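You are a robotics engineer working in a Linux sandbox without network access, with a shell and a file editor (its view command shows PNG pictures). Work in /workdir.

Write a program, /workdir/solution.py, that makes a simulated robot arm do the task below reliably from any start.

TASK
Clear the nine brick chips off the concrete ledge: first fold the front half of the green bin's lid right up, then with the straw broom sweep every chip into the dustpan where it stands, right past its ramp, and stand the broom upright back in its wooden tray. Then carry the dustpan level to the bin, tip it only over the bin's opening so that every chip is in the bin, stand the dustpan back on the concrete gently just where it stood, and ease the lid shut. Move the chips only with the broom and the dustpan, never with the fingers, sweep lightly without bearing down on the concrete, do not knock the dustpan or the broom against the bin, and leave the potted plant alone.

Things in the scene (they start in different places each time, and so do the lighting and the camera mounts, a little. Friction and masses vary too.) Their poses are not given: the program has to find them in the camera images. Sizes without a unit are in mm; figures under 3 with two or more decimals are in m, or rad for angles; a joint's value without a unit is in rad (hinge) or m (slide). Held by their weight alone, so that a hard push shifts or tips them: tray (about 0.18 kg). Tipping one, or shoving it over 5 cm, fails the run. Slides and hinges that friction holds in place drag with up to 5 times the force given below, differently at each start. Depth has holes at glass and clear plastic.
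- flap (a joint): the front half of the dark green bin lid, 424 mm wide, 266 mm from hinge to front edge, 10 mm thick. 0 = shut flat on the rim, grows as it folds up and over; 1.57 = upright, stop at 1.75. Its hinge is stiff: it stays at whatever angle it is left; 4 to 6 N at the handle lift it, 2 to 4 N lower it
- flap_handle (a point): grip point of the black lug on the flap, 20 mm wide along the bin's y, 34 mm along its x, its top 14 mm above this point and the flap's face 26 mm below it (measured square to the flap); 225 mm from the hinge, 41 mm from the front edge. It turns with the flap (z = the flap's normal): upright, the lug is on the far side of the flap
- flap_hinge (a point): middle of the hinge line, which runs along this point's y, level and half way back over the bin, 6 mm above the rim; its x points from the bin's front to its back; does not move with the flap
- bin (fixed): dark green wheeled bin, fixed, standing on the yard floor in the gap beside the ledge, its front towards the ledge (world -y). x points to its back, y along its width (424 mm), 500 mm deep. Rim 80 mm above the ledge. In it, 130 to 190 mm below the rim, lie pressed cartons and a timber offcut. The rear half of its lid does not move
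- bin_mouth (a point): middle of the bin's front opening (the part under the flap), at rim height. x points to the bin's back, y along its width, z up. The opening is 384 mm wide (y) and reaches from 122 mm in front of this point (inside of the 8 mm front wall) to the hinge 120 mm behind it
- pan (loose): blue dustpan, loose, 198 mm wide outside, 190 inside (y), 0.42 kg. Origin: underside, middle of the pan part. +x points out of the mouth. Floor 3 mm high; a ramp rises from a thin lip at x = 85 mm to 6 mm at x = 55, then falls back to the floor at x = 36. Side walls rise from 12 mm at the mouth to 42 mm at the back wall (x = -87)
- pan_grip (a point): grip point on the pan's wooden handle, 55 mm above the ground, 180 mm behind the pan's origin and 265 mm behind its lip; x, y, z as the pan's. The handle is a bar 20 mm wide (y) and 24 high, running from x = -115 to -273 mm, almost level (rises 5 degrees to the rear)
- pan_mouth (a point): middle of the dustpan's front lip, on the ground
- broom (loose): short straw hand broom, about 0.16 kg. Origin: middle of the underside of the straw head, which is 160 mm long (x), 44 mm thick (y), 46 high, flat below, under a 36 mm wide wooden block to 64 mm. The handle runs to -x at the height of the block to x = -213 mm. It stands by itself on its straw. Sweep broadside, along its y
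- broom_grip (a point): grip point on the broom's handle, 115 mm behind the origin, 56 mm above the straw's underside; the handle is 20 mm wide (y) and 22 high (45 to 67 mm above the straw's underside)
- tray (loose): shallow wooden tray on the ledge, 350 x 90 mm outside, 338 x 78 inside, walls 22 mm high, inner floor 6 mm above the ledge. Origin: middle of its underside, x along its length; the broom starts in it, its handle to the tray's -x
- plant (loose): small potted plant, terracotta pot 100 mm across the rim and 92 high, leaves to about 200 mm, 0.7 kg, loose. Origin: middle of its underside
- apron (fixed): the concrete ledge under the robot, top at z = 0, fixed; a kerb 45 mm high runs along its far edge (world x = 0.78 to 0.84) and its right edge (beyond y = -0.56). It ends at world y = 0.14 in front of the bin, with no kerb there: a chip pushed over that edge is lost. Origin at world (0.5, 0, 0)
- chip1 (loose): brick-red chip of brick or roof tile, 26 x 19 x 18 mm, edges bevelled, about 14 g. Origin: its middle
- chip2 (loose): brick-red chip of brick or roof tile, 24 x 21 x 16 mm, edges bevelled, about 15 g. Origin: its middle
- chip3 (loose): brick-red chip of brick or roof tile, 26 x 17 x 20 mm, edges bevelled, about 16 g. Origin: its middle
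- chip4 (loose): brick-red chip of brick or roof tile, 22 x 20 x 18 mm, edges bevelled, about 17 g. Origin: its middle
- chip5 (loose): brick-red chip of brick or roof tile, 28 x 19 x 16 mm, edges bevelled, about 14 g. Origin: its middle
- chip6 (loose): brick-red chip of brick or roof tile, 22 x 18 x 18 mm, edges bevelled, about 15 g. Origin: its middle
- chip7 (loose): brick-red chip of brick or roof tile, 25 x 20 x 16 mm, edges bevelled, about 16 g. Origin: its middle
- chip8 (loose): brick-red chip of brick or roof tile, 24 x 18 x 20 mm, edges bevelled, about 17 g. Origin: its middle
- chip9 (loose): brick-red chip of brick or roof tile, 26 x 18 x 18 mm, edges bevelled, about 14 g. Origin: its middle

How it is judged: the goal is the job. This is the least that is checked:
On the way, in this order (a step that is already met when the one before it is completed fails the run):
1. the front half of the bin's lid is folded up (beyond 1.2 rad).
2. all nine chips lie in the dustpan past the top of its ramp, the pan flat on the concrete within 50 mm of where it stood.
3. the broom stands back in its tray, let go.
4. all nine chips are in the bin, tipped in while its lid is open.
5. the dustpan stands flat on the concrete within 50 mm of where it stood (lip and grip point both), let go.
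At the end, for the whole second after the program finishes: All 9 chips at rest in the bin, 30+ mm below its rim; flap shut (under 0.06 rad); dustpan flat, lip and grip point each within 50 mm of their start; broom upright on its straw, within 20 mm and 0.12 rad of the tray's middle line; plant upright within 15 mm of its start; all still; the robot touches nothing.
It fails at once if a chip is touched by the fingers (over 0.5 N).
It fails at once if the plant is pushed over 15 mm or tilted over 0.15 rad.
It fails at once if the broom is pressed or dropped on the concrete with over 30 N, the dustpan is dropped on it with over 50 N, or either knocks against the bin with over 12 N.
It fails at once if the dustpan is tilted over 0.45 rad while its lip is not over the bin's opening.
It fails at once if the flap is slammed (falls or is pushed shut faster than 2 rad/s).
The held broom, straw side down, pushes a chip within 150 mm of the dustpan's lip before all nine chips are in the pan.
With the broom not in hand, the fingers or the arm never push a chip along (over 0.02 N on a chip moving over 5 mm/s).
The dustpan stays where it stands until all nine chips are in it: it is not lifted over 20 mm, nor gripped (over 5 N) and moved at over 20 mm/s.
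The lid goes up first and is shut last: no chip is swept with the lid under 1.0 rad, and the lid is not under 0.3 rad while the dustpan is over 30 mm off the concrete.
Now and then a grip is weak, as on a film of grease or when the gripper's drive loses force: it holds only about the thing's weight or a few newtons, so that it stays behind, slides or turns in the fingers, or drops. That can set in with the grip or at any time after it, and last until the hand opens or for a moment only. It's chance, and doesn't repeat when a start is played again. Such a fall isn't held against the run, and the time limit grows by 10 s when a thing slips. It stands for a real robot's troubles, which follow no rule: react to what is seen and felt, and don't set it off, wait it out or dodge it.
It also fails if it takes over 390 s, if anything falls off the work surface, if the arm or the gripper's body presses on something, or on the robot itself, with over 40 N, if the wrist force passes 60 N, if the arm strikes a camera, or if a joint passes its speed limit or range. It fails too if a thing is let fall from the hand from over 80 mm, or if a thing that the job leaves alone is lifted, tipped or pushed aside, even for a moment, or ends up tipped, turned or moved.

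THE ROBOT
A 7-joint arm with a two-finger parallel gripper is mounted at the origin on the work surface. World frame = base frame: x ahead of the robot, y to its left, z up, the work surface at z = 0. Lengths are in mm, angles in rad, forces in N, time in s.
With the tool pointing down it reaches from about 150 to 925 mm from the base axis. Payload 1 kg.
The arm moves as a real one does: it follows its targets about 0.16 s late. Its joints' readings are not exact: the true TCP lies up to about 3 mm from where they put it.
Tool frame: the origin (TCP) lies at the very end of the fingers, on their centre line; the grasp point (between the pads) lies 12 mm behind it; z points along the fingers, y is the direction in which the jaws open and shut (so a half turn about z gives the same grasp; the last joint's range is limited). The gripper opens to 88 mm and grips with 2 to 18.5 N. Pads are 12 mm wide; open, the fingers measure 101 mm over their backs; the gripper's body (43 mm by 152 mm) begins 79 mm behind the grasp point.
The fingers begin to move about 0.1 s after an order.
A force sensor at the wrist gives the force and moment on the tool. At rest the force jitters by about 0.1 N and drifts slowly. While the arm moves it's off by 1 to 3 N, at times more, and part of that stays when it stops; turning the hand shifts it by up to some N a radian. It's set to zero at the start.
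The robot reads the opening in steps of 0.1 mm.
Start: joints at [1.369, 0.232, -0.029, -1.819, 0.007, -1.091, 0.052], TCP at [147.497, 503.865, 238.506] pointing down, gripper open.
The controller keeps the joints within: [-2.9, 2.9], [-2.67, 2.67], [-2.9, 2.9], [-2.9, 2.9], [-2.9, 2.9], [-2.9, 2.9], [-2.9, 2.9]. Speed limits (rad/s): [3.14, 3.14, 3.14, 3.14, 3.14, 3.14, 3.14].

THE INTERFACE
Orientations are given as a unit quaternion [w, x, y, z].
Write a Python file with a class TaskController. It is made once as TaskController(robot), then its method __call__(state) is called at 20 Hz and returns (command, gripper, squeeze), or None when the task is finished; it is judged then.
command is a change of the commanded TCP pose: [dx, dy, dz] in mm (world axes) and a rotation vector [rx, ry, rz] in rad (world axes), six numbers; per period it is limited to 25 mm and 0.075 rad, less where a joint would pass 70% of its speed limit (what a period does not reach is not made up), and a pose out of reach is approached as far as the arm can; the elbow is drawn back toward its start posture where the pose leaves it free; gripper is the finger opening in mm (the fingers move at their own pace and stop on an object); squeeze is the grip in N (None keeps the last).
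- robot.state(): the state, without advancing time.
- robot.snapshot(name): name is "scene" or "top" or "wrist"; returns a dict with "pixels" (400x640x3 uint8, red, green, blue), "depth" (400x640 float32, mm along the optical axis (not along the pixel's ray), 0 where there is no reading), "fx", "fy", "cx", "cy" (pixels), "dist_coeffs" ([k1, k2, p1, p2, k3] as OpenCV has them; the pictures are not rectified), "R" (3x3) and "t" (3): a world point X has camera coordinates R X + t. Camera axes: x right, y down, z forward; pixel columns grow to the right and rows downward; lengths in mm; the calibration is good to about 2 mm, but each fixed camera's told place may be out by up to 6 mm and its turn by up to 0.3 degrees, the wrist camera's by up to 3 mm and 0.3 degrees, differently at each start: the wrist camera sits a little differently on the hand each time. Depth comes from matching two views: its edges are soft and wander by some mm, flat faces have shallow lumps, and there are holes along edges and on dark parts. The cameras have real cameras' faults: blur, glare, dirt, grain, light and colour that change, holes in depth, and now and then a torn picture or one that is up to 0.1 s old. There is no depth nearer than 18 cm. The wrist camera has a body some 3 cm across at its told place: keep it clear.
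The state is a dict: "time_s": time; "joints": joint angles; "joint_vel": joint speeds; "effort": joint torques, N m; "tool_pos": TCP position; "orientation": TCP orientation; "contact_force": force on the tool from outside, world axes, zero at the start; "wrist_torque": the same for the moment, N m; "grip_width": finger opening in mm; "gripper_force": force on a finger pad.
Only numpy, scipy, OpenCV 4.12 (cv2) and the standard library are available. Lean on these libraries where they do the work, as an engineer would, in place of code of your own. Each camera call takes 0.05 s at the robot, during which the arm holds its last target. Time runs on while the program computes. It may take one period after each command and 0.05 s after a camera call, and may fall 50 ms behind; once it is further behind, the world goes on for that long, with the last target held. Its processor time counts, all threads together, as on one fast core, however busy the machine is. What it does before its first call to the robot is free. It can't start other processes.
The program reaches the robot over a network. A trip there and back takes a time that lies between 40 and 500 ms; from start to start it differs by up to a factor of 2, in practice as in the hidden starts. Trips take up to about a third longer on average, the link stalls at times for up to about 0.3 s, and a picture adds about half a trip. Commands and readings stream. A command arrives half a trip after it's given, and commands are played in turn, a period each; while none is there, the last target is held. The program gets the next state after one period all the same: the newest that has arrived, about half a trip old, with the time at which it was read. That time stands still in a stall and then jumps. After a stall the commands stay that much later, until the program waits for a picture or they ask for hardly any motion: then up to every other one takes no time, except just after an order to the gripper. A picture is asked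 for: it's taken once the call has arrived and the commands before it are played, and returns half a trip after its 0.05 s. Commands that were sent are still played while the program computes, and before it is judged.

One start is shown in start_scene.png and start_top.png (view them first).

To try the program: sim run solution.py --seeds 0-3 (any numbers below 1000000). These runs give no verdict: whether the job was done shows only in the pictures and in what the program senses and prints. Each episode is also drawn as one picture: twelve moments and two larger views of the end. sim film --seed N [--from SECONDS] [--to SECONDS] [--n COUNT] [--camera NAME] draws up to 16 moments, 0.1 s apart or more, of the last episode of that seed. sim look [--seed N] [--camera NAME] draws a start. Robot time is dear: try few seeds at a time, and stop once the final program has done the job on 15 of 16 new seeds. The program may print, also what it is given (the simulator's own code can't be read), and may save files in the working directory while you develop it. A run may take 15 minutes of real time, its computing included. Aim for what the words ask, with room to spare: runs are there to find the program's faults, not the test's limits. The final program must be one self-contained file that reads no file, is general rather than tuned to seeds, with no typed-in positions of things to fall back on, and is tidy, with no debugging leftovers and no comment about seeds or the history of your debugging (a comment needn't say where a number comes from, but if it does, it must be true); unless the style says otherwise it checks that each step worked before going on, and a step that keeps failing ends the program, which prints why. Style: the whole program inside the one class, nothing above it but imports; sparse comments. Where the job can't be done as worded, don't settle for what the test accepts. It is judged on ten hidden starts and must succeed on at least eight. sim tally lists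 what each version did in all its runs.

View /workdir/start_scene.png

View /workdir/start_top.png

```bash
cd /workdir; ls -la; sim --help; sim run --help; sim look --help; sim film --help; nproc; python3 -c "import matplotlib; print(1)"
```

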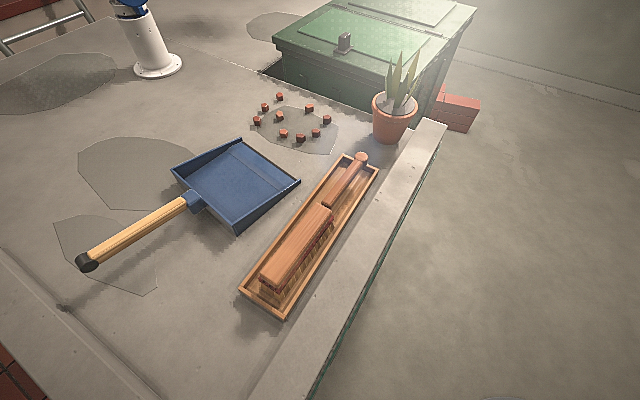

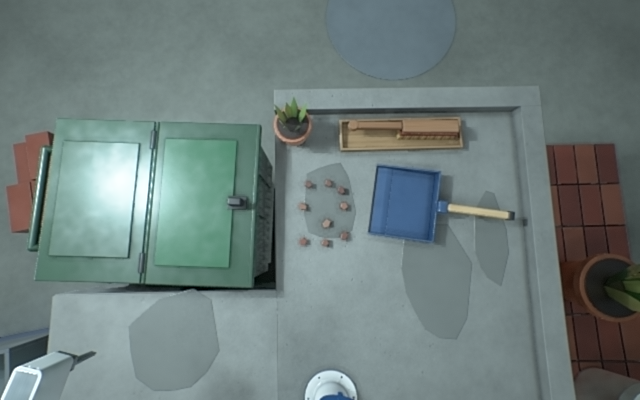

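```text
total 680
drwxr-xr-x  3 agent agent   4096 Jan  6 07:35 .
drwxr-xr-x 23 root  root    4096 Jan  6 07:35 ..
drwxr-xr-x  2 agent agent   4096 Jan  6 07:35 pics
-rw-r--r--  1 agent agent 424012 Jan  1  1970 start_scene.png
-rw-r--r--  1 agent agent 255189 Jan  1  1970 start_top.png
usage: sim [-h] {run,look,film,tally} ...

positional arguments:
  {run,look,film,tally}

options:
  -h, --help            show this help message and exit
usage: sim run [-h] [--seeds SEEDS] [--film] program

positional arguments:
  program

options:
  -h, --help     show this help message and exit
  --seeds SEEDS
  --film
usage: sim look [-h] [--seed SEED] [--camera CAMERA]

options:
  -h, --help       show this help message and exit
  --seed SEED
  --camera CAMERA
usage: sim film [-h] [--seed SEED] [--from START] [--to STOP] [--n N]
                [--camera CAMERA]

options:
  -h, --help       show this help message and exit
  --seed SEED
  --from START
  --to STOP
  --n N
  --camera CAMERA
4
Traceback (most recent call last):
  File "<string>", line 1, in <module>
    import matplotlib; print(1)
    ^^^^^^^^^^^^^^^^^
ModuleNotFoundError: No module named 'matplotlib'
```

```bash
cd /workdir; mkdir -p data; cat > grab.py <<'E'
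import numpy as np, pickle, time, os
class TaskController:
    def __init__(s, robot):
        s.r=robot
    def __call__(s, st):
        print(st)
        out={'st':st}
        for n in ['top','scene','wrist','top','scene']:
            t=s.r.state()['time_s']
            d=s.r.snapshot(n); out.setdefault(n,[]).append(d)
            print(n,t,s.r.state()['time_s'],{k:v for k,v in d.items() if k not in('pixels','depth')})
        k=len(os.listdir('/workdir/data'))
        pickle.dump(out,open('/workdir/data/g%d.pkl'%k,'wb'))
        return None
E
time sim run grab.py --seeds 0; ls data pics; for s in 1 2 3; do sim look --seed $s --camera top; done; sim look --seed 1
```

```text
seed 0: ran (3.53 s)
  peaks (forces smoothed over 0.04 s; joint_speed as a share of its limit): {'wrist_N': 0.01, 'joint_speed': 0.0}
  printed:
    {'time_s': 0.0, 'joints': array([ 1.36949592,  0.23151025, -0.02862358, -1.81944042,  0.00758953,
           -1.09080932,  0.05210709]), 'joint_vel': array([-0.00335548, -0.00161821, -0.0029211 , -0.00027455,  0.00168098,
            0.0063909 ,  0.00074212]), 'effort': array([-6.15506575e-03, -1.31744679e+01, -3.67404981e-01,  6.62057166e+00,
           -2.19352957e-01,  2.25020318e-02,  5.40053874e-03]), 'tool_pos': array([147.4103289 , 503.86554479, 238.47678145]), 'orientation': array([-4.26256876e-05,  8.00293542e-01,  5.99608404e-01, -7.76320878e-05]), 'contact_force': array([0., 0., 0.]), 'wrist_torque': array([-0.00252543, -0.00163354, -0.00379865]), 'gripper_force': 0.0, 'grip_width': 88.125}
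    top 0.0 0.2667 {'fx': 354.90000000000003, 'fy': 354.90000000000003, 'cx': 319.5, 'cy': 199.5, 'dist_coeffs': array([-0.05,  0.06,  0.  ,  0.  ,  0.  ]), 'R': array([[-0.00732698, -0.99997202,  0.00150807],
           [-0.99078358,  0.00705565, -0.13527055],
           [ 0.13525613, -0.00248529, -0.99080755]]), 't': array([ 11.80379781, 532.34638369, 909.90088485])}
    scene 0.2667 0.7 {'fx': 276.8148148148148, 'fy': 276.8148148148148, 'cx': 319.5, 'cy': 199.5, 'dist_coeffs': array([ 0.001 , -0.0002,  0.    ,  0.    ,  0.    ]), 'R': array([[ 8.63674681e-01,  5.04049607e-01,  1.94686955e-04],
           [ 4.03702775e-01, -6.91501858e-01, -5.99040274e-01],
           [-3.01811388e-01,  5.17454513e-01, -8.00718872e-01]]), 't': array([-496.75487003, -384.60872756,  867.251885  ])}
    wrist 0.7 1.175 {'fx': 386.78, 'fy': 386.3, 'cx': 323.41, 'cy': 203.35, 'dist_coeffs': array([-0.05493,  0.06503,  0.00039,  0.0004 , -0.02088]), 'R': array([[ 9.59917344e-01, -2.80283227e-01, -6.77758455e-05],
           [-2.71110714e-01, -9.28564513e-01,  2.53509222e-01],
           [-7.11173170e-02, -2.43329524e-01, -9.67332967e-01]]), 't': array([-12.60951247, 474.30119832, 522.74663748])}
    top 1.175 1.65 {'fx': 354.90000000000003, 'fy': 354.90000000000003, 'cx': 319.5, 'cy': 199.5, 'dist_coeffs': array([-0.05,  0.06,  0.  ,  0.  ,  0.  ]), 'R': array([[-0.00732698, -0.99997202,  0.00150807],
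           [-0.99078358,  0.00705565, -0.13527055],
           [ 0.13525613, -0.00248529, -0.99080755]]), 't': array([ 11.80379781, 532.34638369, 909.90088485])}
    scene 1.65 2.1 {'fx': 276.8148148148148, 'fy': 276.8148148148148, 'cx': 319.5, 'cy': 199.5, 'dist_coeffs': array([ 0.001 , -0.0002,  0.    ,  0.    ,  0.    ]), 'R': array([[ 8.63674681e-01,  5.04049607e-01,  1.94686955e-04],
           [ 4.03702775e-01, -6.91501858e-01, -5.99040274e-01],
           [-3.01811388e-01,  5.17454513e-01, -8.00718872e-01]]), 't': array([-496.75487003, -384.60872756,  867.251885  ])}
1 run
data:
g0.pkl

pics:
picture: /workdir/pics/look_1.png
picture: /workdir/pics/look_2.png
picture: /workdir/pics/look_3.png
picture: /workdir/pics/look_4.png

real	0m7.212s
user	0m0.026s
sys	0m0.015s
```

```bash
cd /workdir; python3 -c "
import cv2,numpy as np
a=[cv2.imread('pics/look_%d.png'%i) for i in (1,2,3,4)]
print([x.shape for x in a])
a=[cv2.resize(x,(800,500)) for x in a]
cv2.imwrite('v.png',np.vstack([np.hstack(a[:2]),np.hstack(a[2:])]))
"
cat > tl.py <<'E'
import numpy as np, cv2, pickle
def cloud(d):
    K=np.array([[d['fx'],0,d['cx']],[0,d['fy'],d['cy']],[0,0,1]])
    u,v=np.meshgrid(np.arange(640),np.arange(400))
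    n=cv2.undistortPoints(np.stack([u,v],-1).reshape(-1,1,2).astype(np.float64),K,d['dist_coeffs']).reshape(400,640,2)
    P=np.dstack([n,np.ones((400,640))])*d['depth'][...,None]
    W=(P-d['t'])@d['R']
    W[d['depth']<=0]=np.nan
    return W
def hm(W,lo=-10,hi=110):
    z=W[...,2]
    im=cv2.applyColorMap(np.clip((np.nan_to_num(z)-lo)/(hi-lo)*255,0,255).astype(np.uint8),cv2.COLORMAP_TURBO)
    im[np.isnan(z)]=0
    return im
E
python3 -c "
from tl import *
o=pickle.load(open('data/g0.pkl','rb'))
r=[]
for n in ['top','scene','wrist']:
    d=o[n][0]; r.append(np.hstack([d['pixels'][...,::-1],hm(cloud(d))])); print(n,-d['R'].T@d['t'])
cv2.imwrite('w.png',np.vstack(r))
from scipy.spatial.transform import Rotation as Ro
q=o['st']['orientation'];Rt=Ro.from_quat(np.roll(q,-1)).as_matrix()
d=o['wrist'][0]
print(Rt);print(Rt.T@(-d['R'].T@d['t']-o['st']['tool_pos']));print(Rt.T@d['R'].T)
"
```

View /workdir/v.png

View /workdir/w.png

```text
[(400, 640, 3), (400, 640, 3), (400, 640, 3), (400, 640, 3)]
top [404.45686969  10.30878692 973.52965625]
scene [ 846.04871016 -464.33195466  464.12554569]
wrist [177.86856464 564.084717   385.42947381]
[[ 2.80939512e-01  9.59725461e-01 -1.75374358e-04]
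 [ 9.59725474e-01 -2.80939520e-01 -2.48715794e-05]
 [-7.31394760e-05 -1.61323830e-04 -9.99999984e-01]]
[  66.34004743   12.28989201 -146.9595294 ]
[[ 6.83761857e-04 -9.67351271e-01 -2.53438457e-01]
 [ 9.99999762e-01  6.37716720e-04  2.63833735e-04]
 [-9.35979572e-05 -2.53438577e-01  9.67351476e-01]]
```

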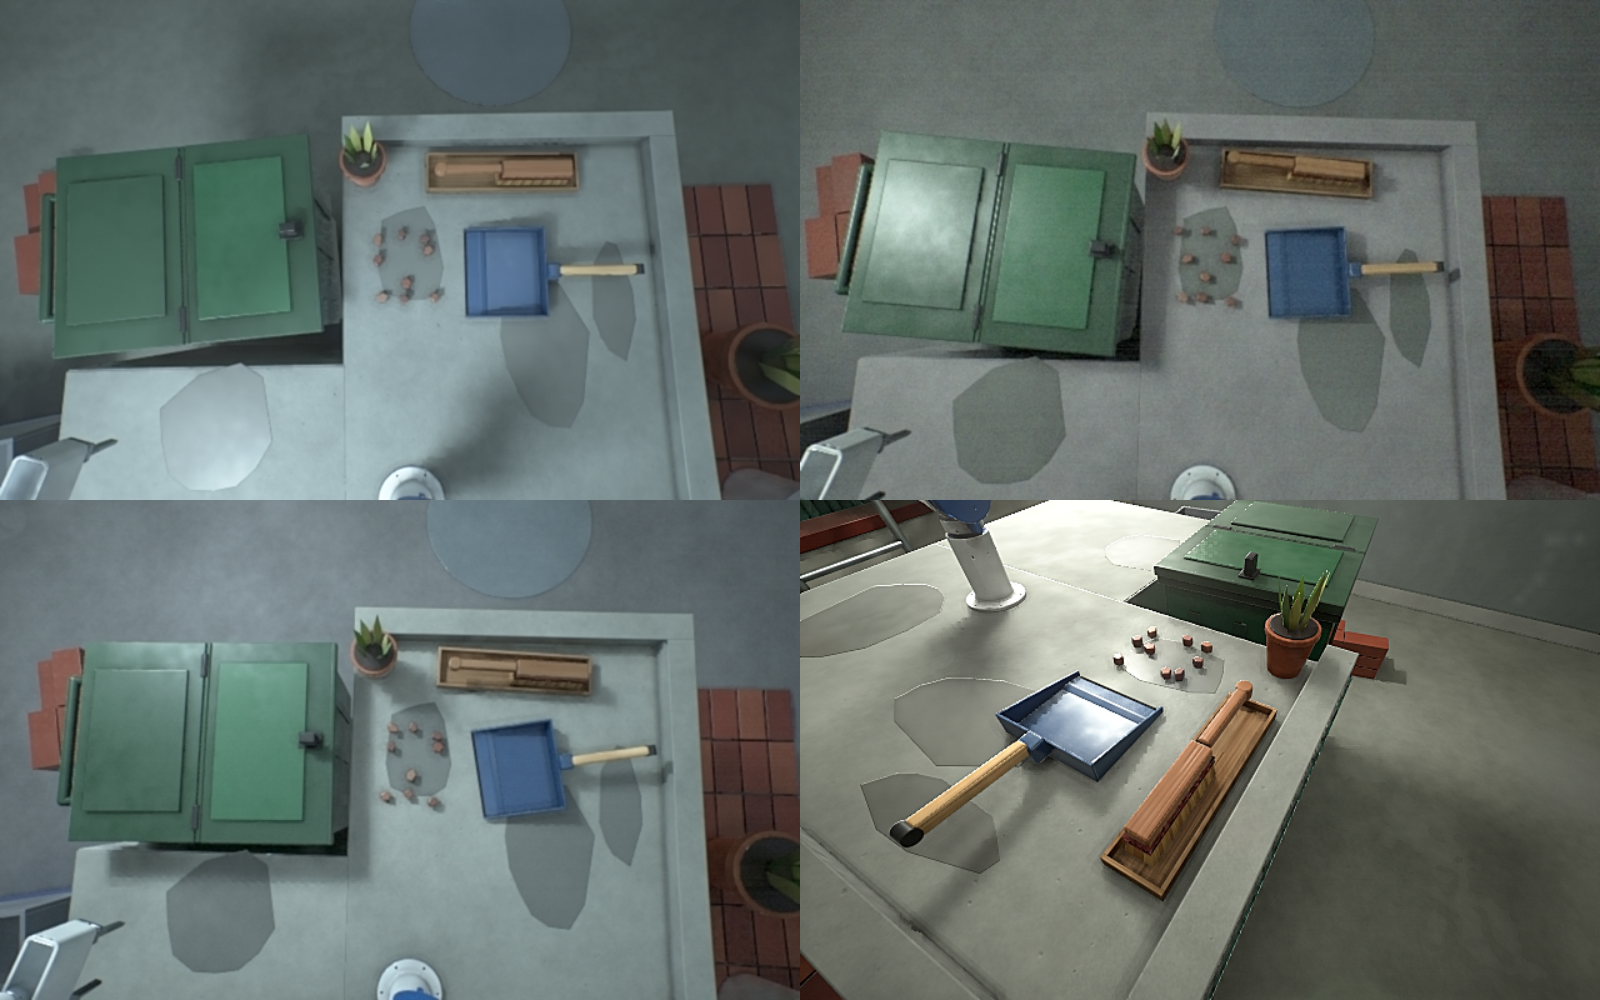

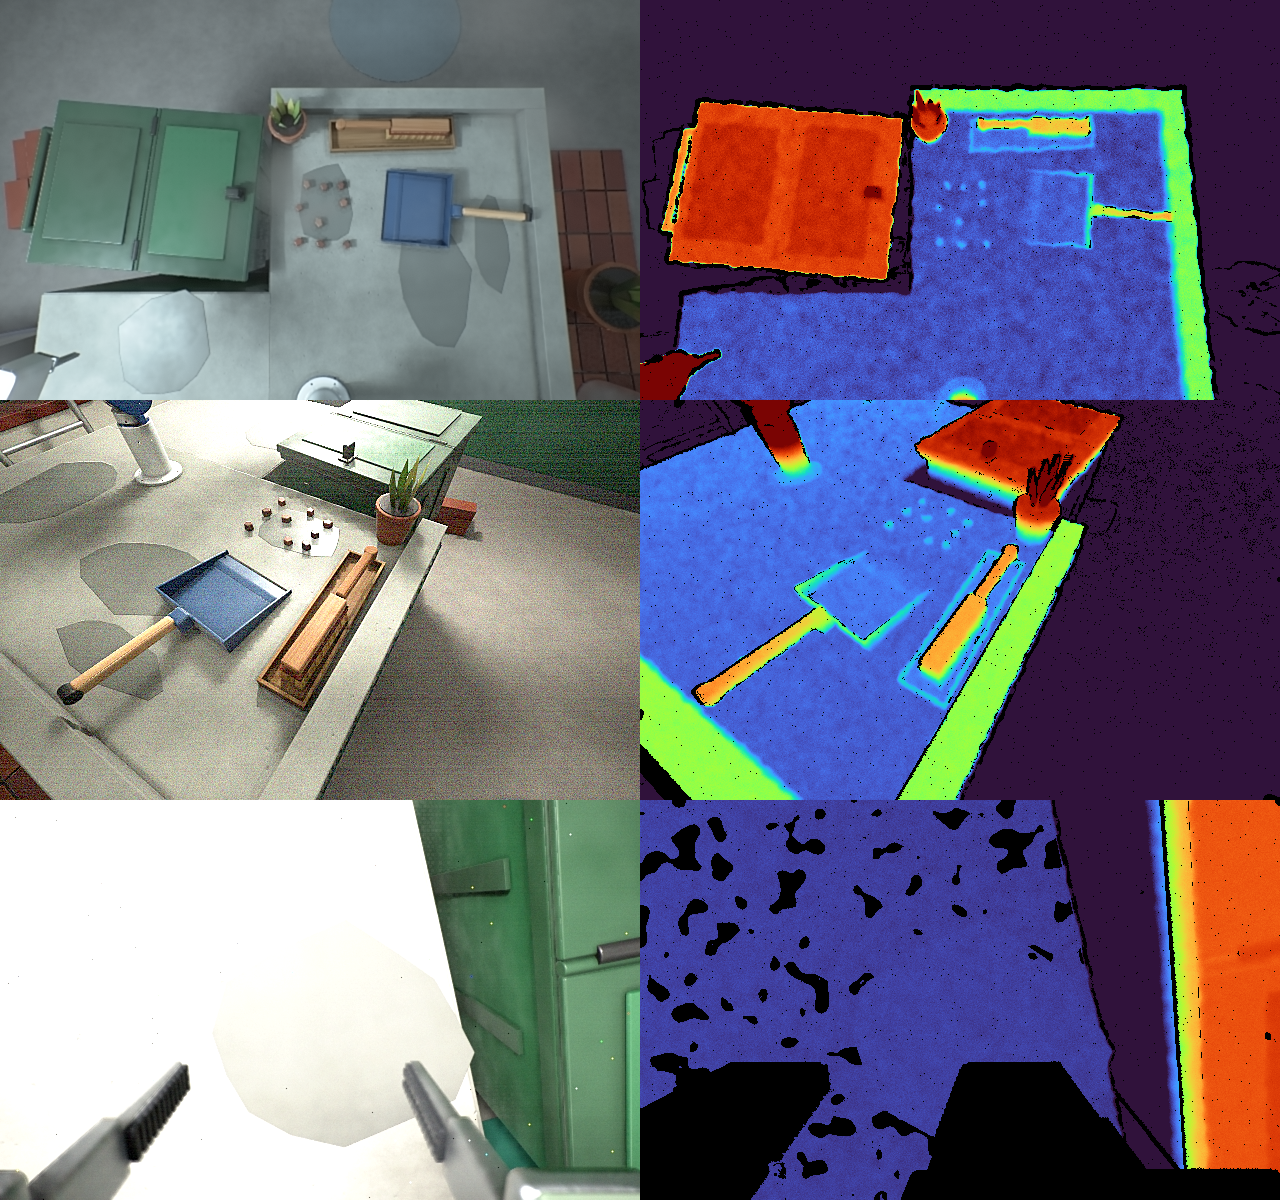

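```bash
cd /workdir; cat > explore.py <<'E'
import numpy as np, pickle, time, os
from scipy.spatial.transform import Rotation as Ro
def down(yaw,tilt=0):
    return Ro.from_euler('z',yaw)*Ro.from_euler('y',tilt)*Ro.from_euler('x',np.pi)
class TaskController:
    def __init__(s, robot):
        s.r=robot; s.g=None; s.log=[]; s.out={}
    def __call__(s, st):
        s.st=st
        if s.g is None:
            s.p=st['tool_pos'].copy(); s.R=Ro.from_quat(np.roll(st['orientation'],-1)); s.g=s.main()
        s.log.append((st,s.p.copy(),s.R.as_quat()))
        return next(s.g,None)
    def move(s,p,R,v=250,w=1.2):
        p=np.array(p,float);p0=s.p.copy();R0=s.R;rv=(R*R0.inv()).as_rotvec()
        n=int(max(np.linalg.norm(p-p0)/v,np.linalg.norm(rv)/w)*30)+4
        for i in range(1,n+1):
            u=i/n;u=u*u*(3-2*u)
            q=p0+u*(p-p0);Q=Ro.from_rotvec(rv*u)*R0
            c=np.r_[q-s.p,(Q*s.R.inv()).as_rotvec()];s.p=q;s.R=Q
            yield c,88,None
        for i in range(16): yield np.zeros(6),88,None
        print(s.st['time_s'],s.st['tool_pos']-s.p,s.st['joints'].round(2),s.st['contact_force'].round(2))
    def snap(s,k,n):
        d=s.r.snapshot(n);d['st']=s.r.state();s.out[k]=d
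    def main(s):
        s.snap('top','top');s.snap('scene','scene')
        yield from s.move([500,200,290],down(np.pi/2,0)); s.snap('lug','wrist')
        yield from s.move([490,-20,230],down(0)); s.snap('chips','wrist')
        yield from s.move([490,-250,230],down(0)); s.snap('pan','wrist')
        yield from s.move([700,-200,240],down(-np.pi/2)); s.snap('broom','wrist')
        yield from s.move([490,-300,230],down(0))
        yield from s.move([490,-300,230],down(np.pi/2)); s.snap('pan2','wrist')
        s.out['log']=s.log
        k=len(os.listdir('/workdir/data'))
        pickle.dump(s.out,open('/workdir/data/e%d_%d.pkl'%(k,os.getpid()),'wb'))
E
time sim run explore.py --seeds 1-4; ls data pics; sim tally
```

```text
seed 1: ran (22.27 s)
  peaks (forces smoothed over 0.04 s; joint_speed as a share of its limit): {'wrist_N': 0.23, 'joint_speed': 0.38}
  printed:
    4.4583 [0.75803587 0.58304111 0.02773384] [ 0.59  0.24 -0.18 -1.7   0.04 -1.21 -1.17] [-0.06  0.16  0.06]
    7.875 [ 0.10175381  0.07499172 -0.3191009 ] [ 0.28  0.22 -0.3  -1.87  0.07 -1.06 -0.05] [-0.34  0.2   0.01]
    10.6667 [0.9668891  0.01570272 0.14549817] [-0.25  0.31 -0.21 -1.74  0.07 -1.09 -0.48] [-0.5   0.34  0.15]
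    14.0333 [ 0.51403072 -0.10187034  0.01595339] [-0.14  0.62 -0.16 -1.25  0.1  -1.28  1.27] [-0.6   1.25 -0.28]
    17.4333 [-0.49873414  0.07078492  0.42037154] [-0.56  0.31  0.08 -1.73 -0.03 -1.1  -0.47] [-0.57  0.33  0.08]
    20.375 [-0.28872824  0.16920559  0.00547183] [-0.64  0.3   0.18 -1.74 -0.06 -1.1  -2.01] [ 0.18  0.03 -0.06]
seed 2: ran (23.75 s)
  peaks (forces smoothed over 0.04 s; joint_speed as a share of its limit): {'wrist_N': 0.43, 'joint_speed': 0.38}
  printed:
    4.7917 [ 0.44562622  0.51570216 -0.50840488] [ 0.59  0.24 -0.18 -1.7   0.05 -1.21 -1.18] [0.37 0.22 0.16]
    8.3167 [ 0.0726092   0.12764969 -0.7267384 ] [ 0.29  0.23 -0.31 -1.87  0.08 -1.06 -0.05] [-0.24 -0.15 -0.03]
    11.35 [ 0.56888102  0.3198173  -0.65322168] [-0.24  0.32 -0.22 -1.74  0.08 -1.09 -0.48] [-0.27 -0.31  0.16]
    14.975 [ 0.45735445 -0.04440469 -0.64791719] [-0.14  0.62 -0.17 -1.25  0.1  -1.28  1.27] [-0.71 -0.33  0.03]
    18.5417 [ 0.06958563 -0.20371113  0.35583048] [-0.57  0.31  0.09 -1.73 -0.03 -1.1  -0.47] [-0.29 -0.11 -0.19]
    21.5 [-0.09486543 -0.06534664 -0.62001687] [-0.65  0.3   0.19 -1.75 -0.06 -1.1  -2.01] [0.38 0.02 0.01]
seed 3: ran (22.5 s)
  peaks (forces smoothed over 0.04 s; joint_speed as a share of its limit): {'wrist_N': 0.22, 'joint_speed': 0.39}
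  printed:
    4.525 [ 0.68349168  0.57327872 -0.13018457] [ 0.59  0.24 -0.18 -1.7   0.04 -1.21 -1.17] [-0.5  -0.23  0.18]
    7.9583 [ 0.10033274  0.09346239 -0.45291283] [ 0.28  0.23 -0.3  -1.87  0.08 -1.06 -0.05] [-0.05 -0.44 -0.36]
    10.8167 [1.00072224 0.01756074 0.11912423] [-0.25  0.31 -0.21 -1.74  0.07 -1.09 -0.48] [ 0.06 -0.25 -0.23]
    14.25 [ 0.49079213 -0.10377708  0.0327995 ] [-0.14  0.62 -0.16 -1.25  0.09 -1.28  1.27] [-0.35 -0.09 -0.48]
    17.6667 [-0.50184965  0.09415477  0.42012947] [-0.56  0.31  0.08 -1.73 -0.03 -1.1  -0.47] [ 0.23 -0.43 -0.41]
    20.6083 [-0.28776066  0.16651086 -0.00133431] [-0.64  0.3   0.18 -1.74 -0.06 -1.1  -2.01] [ 0.22  0.22 -0.03]
seed 4: ran (22.38 s)
  peaks (forces smoothed over 0.04 s; joint_speed as a share of its limit): {'wrist_N': 0.23, 'joint_speed': 0.39}
  printed:
    4.5 [ 0.50795951  0.3765154  -0.26146824] [ 0.59  0.24 -0.18 -1.7   0.05 -1.21 -1.17] [ 0.38  0.03 -0.23]
    8.0 [ 0.10743341  0.07984198 -0.29732431] [ 0.28  0.22 -0.3  -1.87  0.07 -1.06 -0.05] [ 0.31  1.06 -0.25]
    10.7833 [0.93825375 0.01187227 0.15989189] [-0.25  0.31 -0.21 -1.74  0.07 -1.09 -0.48] [-0.08  0.48 -0.27]
    14.15 [ 0.46295695 -0.10281259  0.03761127] [-0.14  0.62 -0.16 -1.25  0.09 -1.28  1.27] [0.89 0.64 0.32]
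    17.5417 [-0.48795665  0.03978471  0.41423257] [-0.56  0.31  0.08 -1.73 -0.03 -1.1  -0.47] [0.25 0.82 0.13]
    20.4667 [-0.35204113  0.18436327 -0.15332369] [-0.64  0.3   0.18 -1.75 -0.06 -1.1  -2.01] [0.16 0.4  0.49]
seed 1 drawn, picture: /workdir/pics/film_5_1.png
seed 2 drawn, picture: /workdir/pics/film_5_2.png
seed 3 drawn, picture: /workdir/pics/film_5_3.png
seed 4 drawn, picture: /workdir/pics/film_5_4.png
4 run
data:
e1_1444.pkl
e2_1446.pkl
e3_1443.pkl
e4_1442.pkl
g0.pkl

pics:
film_5_1.png
film_5_2.png
film_5_3.png
film_5_4.png
look_1.png
look_2.png
look_3.png
look_4.png
version 1, grab.py: 1 runs, on seeds 0; peak wrist force 0 N, highest fall 0 mm, largest shift of a thing to be left alone 0 mm
version 2, explore.py: 4 runs, on seeds 1-4; peak wrist force 0 N, highest fall 0 mm, largest shift of a thing to be left alone 0 mm
The program as it stands hasn't run.

real	0m24.851s
user	0m0.033s
sys	0m0.004s
```

```bash
cd /workdir; python3 -c "
from tl import *
import glob
rows=[];r2=[]
for f in sorted(glob.glob('data/e*')):
    o=pickle.load(open(f,'rb'))
    ks=['lug','chips','pan','broom']
    rows.append(np.hstack([cv2.resize(o[k]['pixels'][...,::-1],(480,300),interpolation=cv2.INTER_AREA) for k in ks]))
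    r2.append(np.hstack([cv2.resize(hm(cloud(o[k]),*((70,140) if k=='lug' else (-10,80))),(480,300),interpolation=cv2.INTER_AREA) for k in ks]))
cv2.imwrite('v.png',np.vstack(rows));cv2.imwrite('w.png',np.vstack(r2))
"
```

View /workdir/v.png

View /workdir/w.png

View /workdir/pics/film_5_1.png

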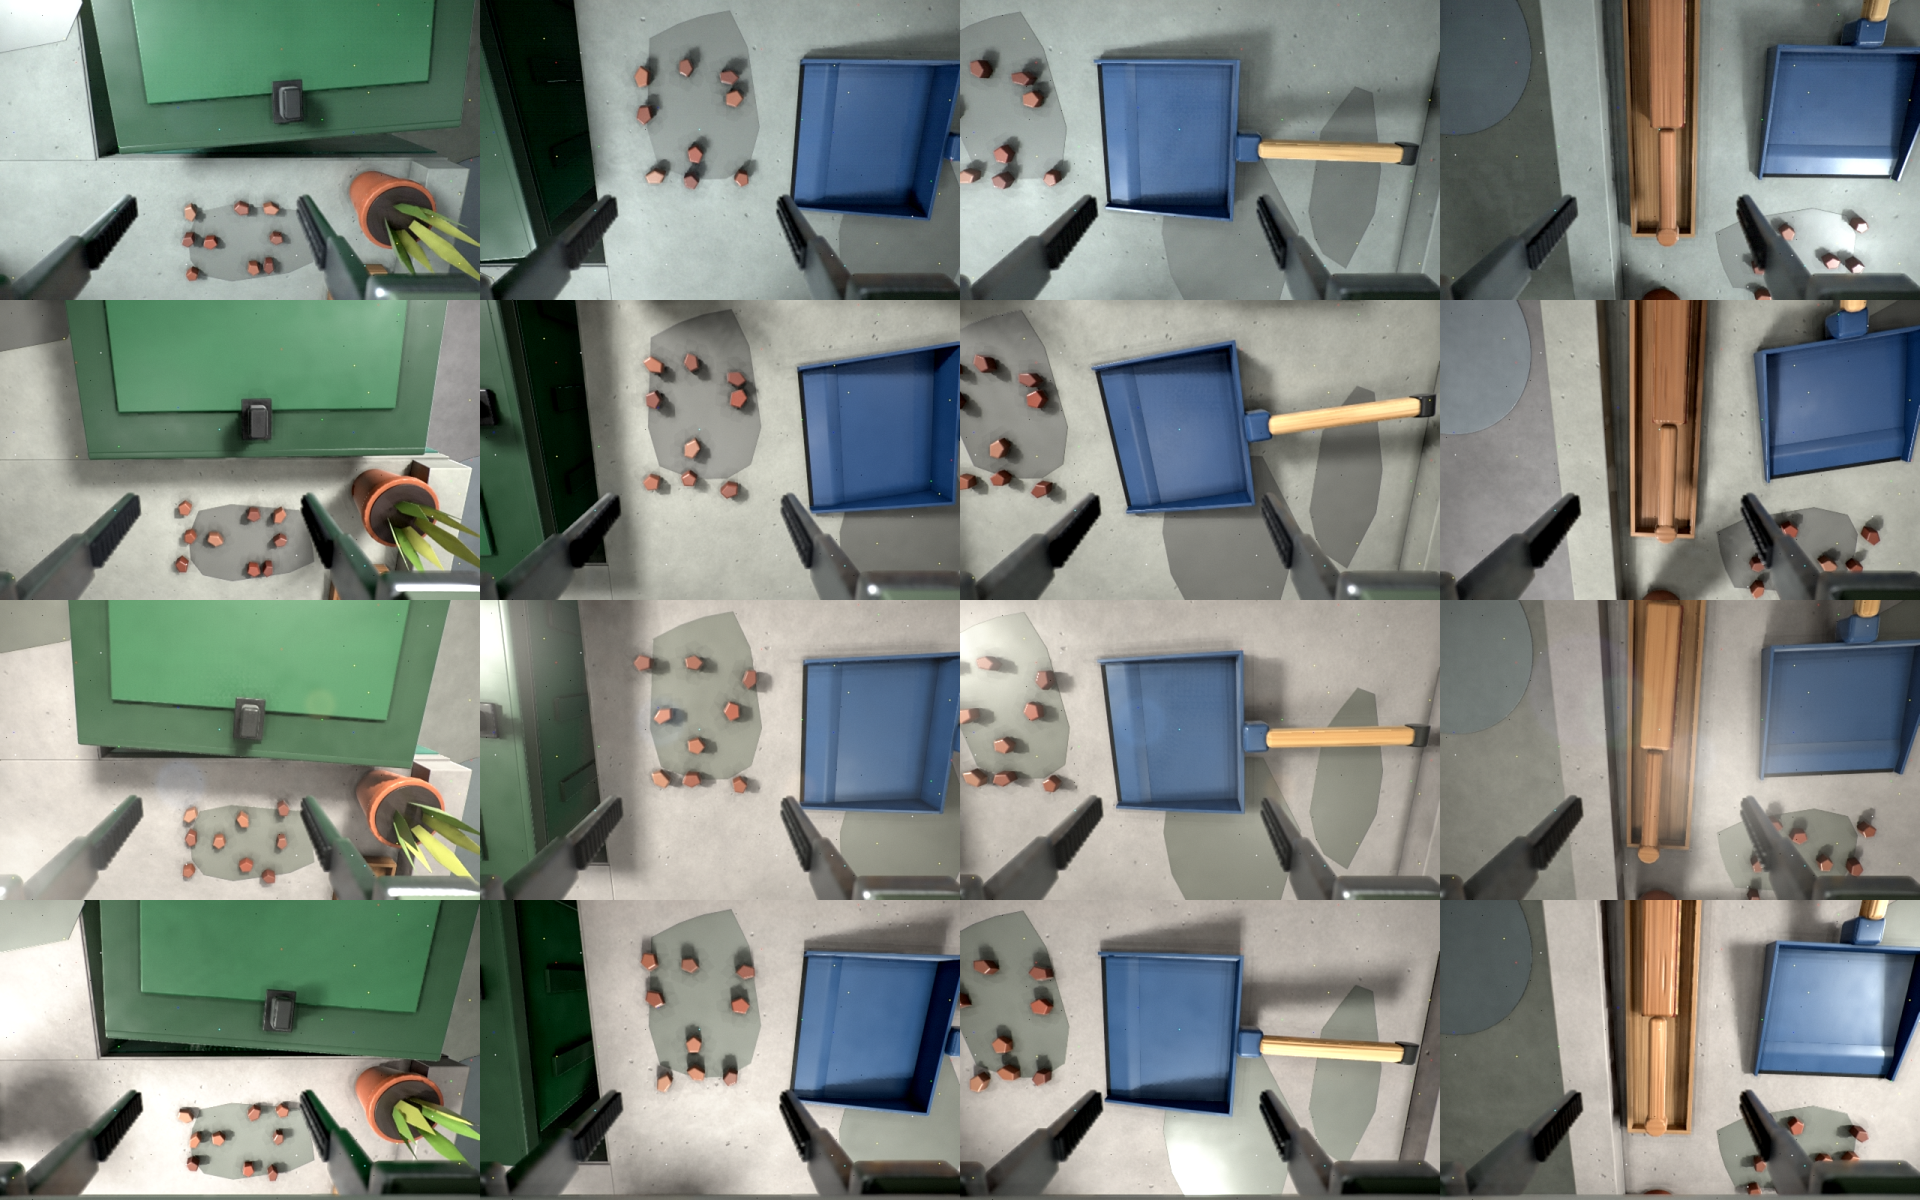

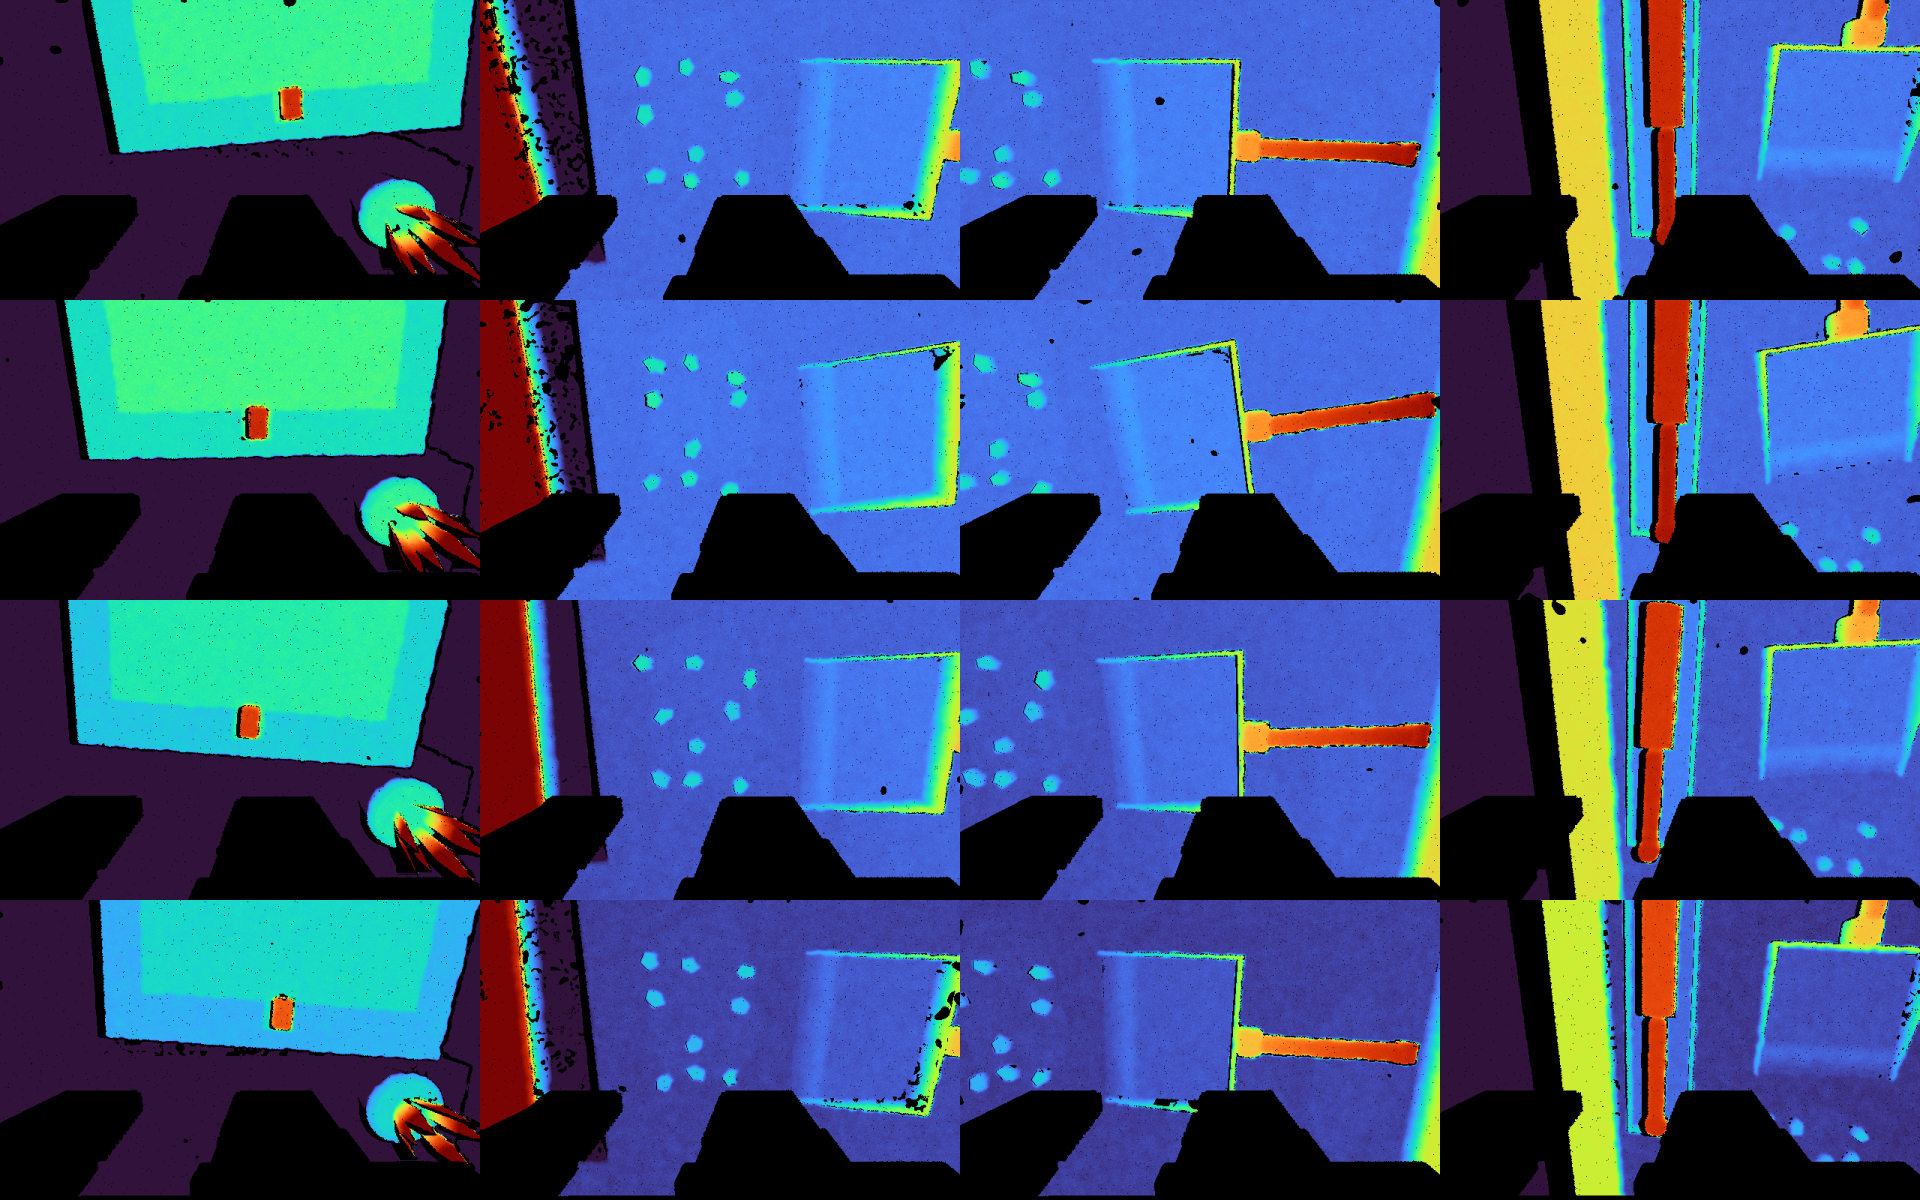

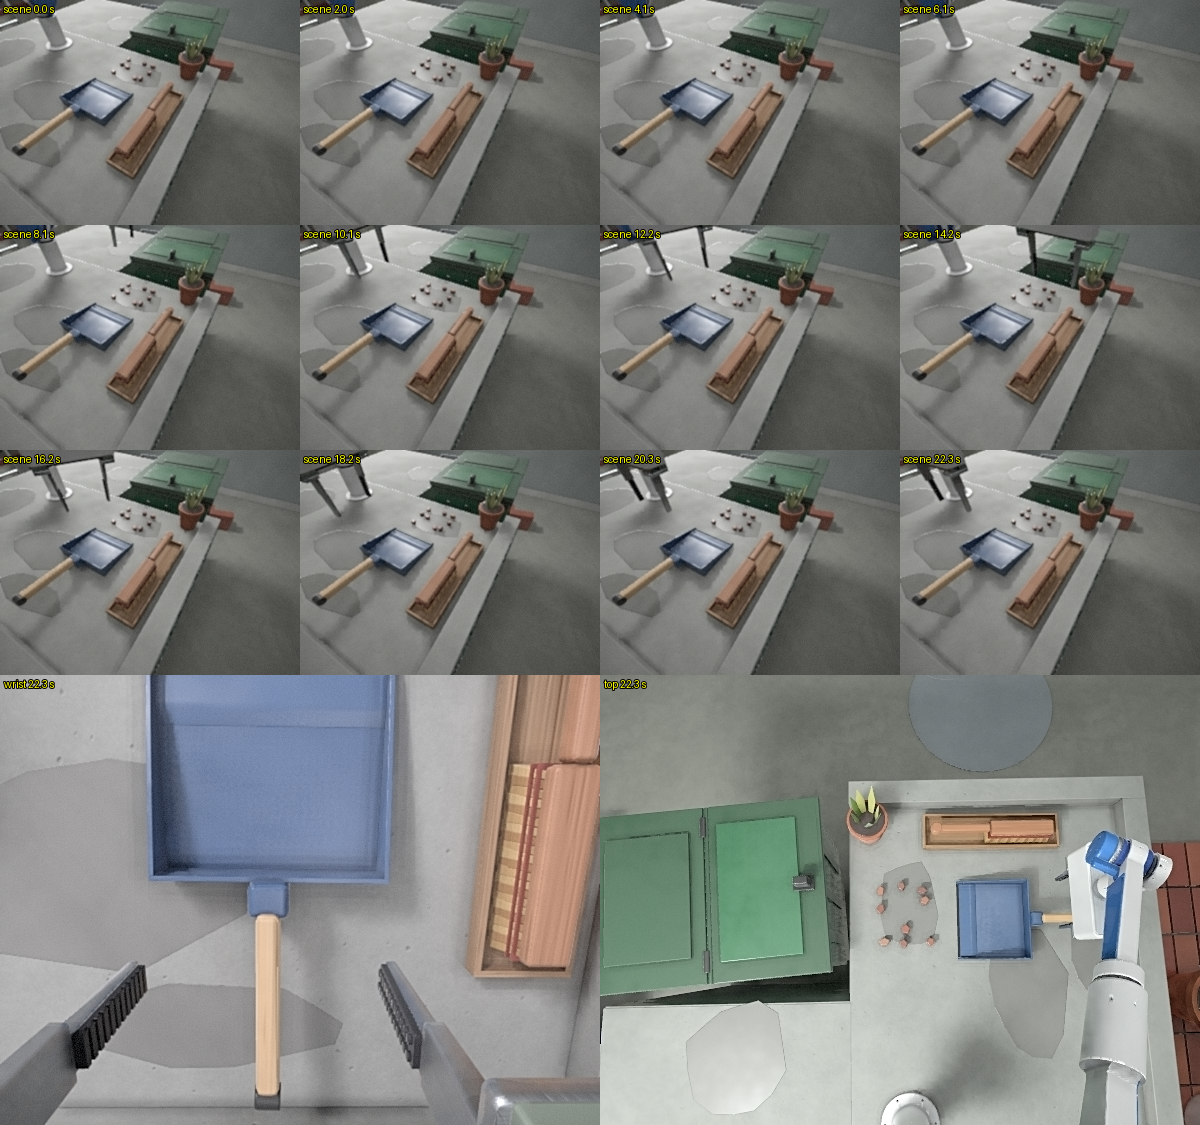

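```bash
cd /workdir; cat > a1.py <<'E'
from tl import *
import glob
from scipy.spatial.transform import Rotation as Ro
from scipy.optimize import least_squares
np.set_printoptions(precision=3,suppress=True,linewidth=150)
fs=sorted(glob.glob('data/e*'))
o=pickle.load(open(fs[0],'rb'))
L=o['log'][::4]
Q=np.array([l[0]['joints'] for l in L]);P=np.array([l[0]['tool_pos'] for l in L]);O=Ro.from_quat([np.roll(l[0]['orientation'],-1) for l in L])
import itertools
def fkR(Q,sg):
    R=Ro.identity(len(Q));Rs=[]
    for i,a in enumerate('zyzyzyz'):
        R=R*Ro.from_euler(a,(sg[i]*Q[:,i])[:,None]);Rs.append(R)
    return Rs
best=[]
for sg in itertools.product([1,-1],repeat=7):
    D=fkR(Q,sg)[-1].inv()*O
    best.append(((D*D.mean().inv()).magnitude().max(),sg,D.mean().as_rotvec()))
best.sort(key=lambda b:b[0]);print(best[:3])
sg=best[0][1];Rs=fkR(Q,sg)
A=np.concatenate([np.tile(np.array([[0],[0],[1.]]),(len(Q),1,1))]+[Rs[i].as_matrix()[:,:,c] for i,c in [(1,[0,2]),(3,[0,2]),(5,[0,2])]],2).reshape(-1,7)
x=np.linalg.lstsq(A,P.ravel(),rcond=None)[0];print(x,np.abs(A@x-P.ravel()).max())
for f in fs:
    o=pickle.load(open(f,'rb'));print(f)
    for k in ['top','scene','lug','chips','pan','broom','pan2']:
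        d=o[k];W=cloud(d).reshape(-1,3);W=W[np.isfinite(W[:,2])]
        W=W[(abs(W[:,2])<15)&(W[:,0]>200)&(W[:,0]<770)&(W[:,1]<130)&(W[:,1]>-540)]
        c=np.array([0,0,np.median(W[:,2])]);A=np.c_[W[:,0]-500,W[:,1]+100,np.ones(len(W))]
        for t in (5,3,2,2):
            m=abs(A@c-W[:,2])<t*(2 if k=='top' else 1);c=np.linalg.lstsq(A[m],W[m,2],rcond=None)[0]
        print(k,c*[1000,1000,1],np.std((A@c-W[:,2])[m]).round(2), np.median(W[:,2]).round(2))
    d=o['pan'];Rt=Ro.from_quat(np.roll(d['st']['orientation'],-1)).as_matrix();print(Rt.T@(-d['R'].T@d['t']-d['st']['tool_pos']))
def ortho(d,x0=300,x1=850,y0=-560,y1=320):
    W=cloud(d);m=np.isfinite(W[...,2])&(W[...,2]>-20);p=W[m];c=d['pixels'][m][:,::-1]
    o=np.argsort(p[:,2]);p=p[o];c=c[o]
    im=np.zeros((x1-x0,y1-y0,3),np.uint8)
    i=(x1-p[:,0]).astype(int);j=(y1-p[:,1]).astype(int);k=(i>=0)&(i<x1-x0)&(j>=0)&(j<y1-y0)
    im[i[k],j[k]]=c[k];return im
o=pickle.load(open(fs[2],'rb'))
im=np.zeros((550,880,3),np.uint8)
for k in ['lug','broom','chips','pan']:
    a=ortho(o[k]);m=a.any(2);im[m]=a[m]
for x in range(300,850,50): cv2.line(im,(0,850-x),(10,850-x),(0,255,255));cv2.putText(im,str(x),(12,854-x),0,.35,(0,255,255))
for y in range(-550,320,50): cv2.line(im,(320-y,0),(320-y,10),(0,255,255));cv2.putText(im,str(y),(310-y,20),0,.35,(0,255,255))
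cv2.imwrite('v.png',cv2.resize(im,None,fx=2,fy=2))
E
python3 a1.py
```

View /workdir/v.png

```text
[(np.float64(7.276498867776472e-16), (1, 1, 1, -1, 1, -1, 1), array([0.   , 0.   , 3.142])), (np.float64(0.004667837870609687), (1, -1, 1, 1, 1, 1, 1), array([-0.001, -0.   ,  3.142])), (np.float64(0.22515174855724926), (1, 1, 1, -1, -1, -1, 1), array([-0.017, -0.08 , -3.114]))]
[-5181.99    -61.658   501.491    41.716   383.739  -142.727 -5132.523] 51.34332308970298
data/e1_1444.pkl
top [-0.456  5.16  -2.777] 1.9 -2.9
scene [ 0.484  3.37  -2.937] 0.94 -3.5
lug [ 1.705 -2.547  2.269] 0.83 1.83
chips [ 0.354 -3.616  1.877] 0.94 1.87
pan [-0.541 -0.827  1.256] 0.85 1.57
broom [-2.505 -3.718  0.833] 1.07 1.47
pan2 [ 0.868 -0.06   1.955] 0.99 2.08
[  66.413   12.269 -146.938]
data/e2_1446.pkl
top [ 0.722 -3.818  7.077] 1.92 7.52
scene [ 0.945 -1.242 -3.407] 0.96 -2.85
lug [ 0.599 -3.181  3.042] 0.84 2.59
chips [ 0.746 -3.106  2.584] 0.96 2.53
pan [-0.526  0.467  2.123] 0.86 2.25
broom [-1.409 -5.814  1.195] 1.07 2.06
pan2 [-0.095 -0.432  2.554] 1.0 2.83
[  66.433   12.25  -146.939]
data/e3_1443.pkl
top [3.946 0.82  1.032] 1.91 0.91
scene [-0.279  5.566 -0.844] 0.97 -1.85
lug [ 5.028 -0.739 -0.964] 0.84 -1.31
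chips [ 2.16  -7.462 -0.292] 0.96 -0.34
pan [ 0.877 -4.453 -1.793] 0.86 -0.78
broom [-6.163 -6.315 -1.219] 1.07 -0.45
pan2 [ 4.359  0.973 -0.354] 0.98 -0.52
[  66.432   12.233 -146.945]
data/e4_1442.pkl
top [ 0.11  -0.201 -6.483] 1.92 -6.2
scene [-2.887  1.233  6.414] 0.96 6.28
lug [ 1.976 -3.134 -3.703] 0.83 -4.22
chips [ 0.341 -4.157 -3.656] 0.97 -3.67
pan [-0.886 -1.004 -4.399] 0.87 -4.03
broom [-2.407 -3.735 -4.865] 1.08 -4.03
pan2 [ 1.444  0.014 -3.631] 1.01 -3.51
[  66.41    12.268 -146.93 ]
```

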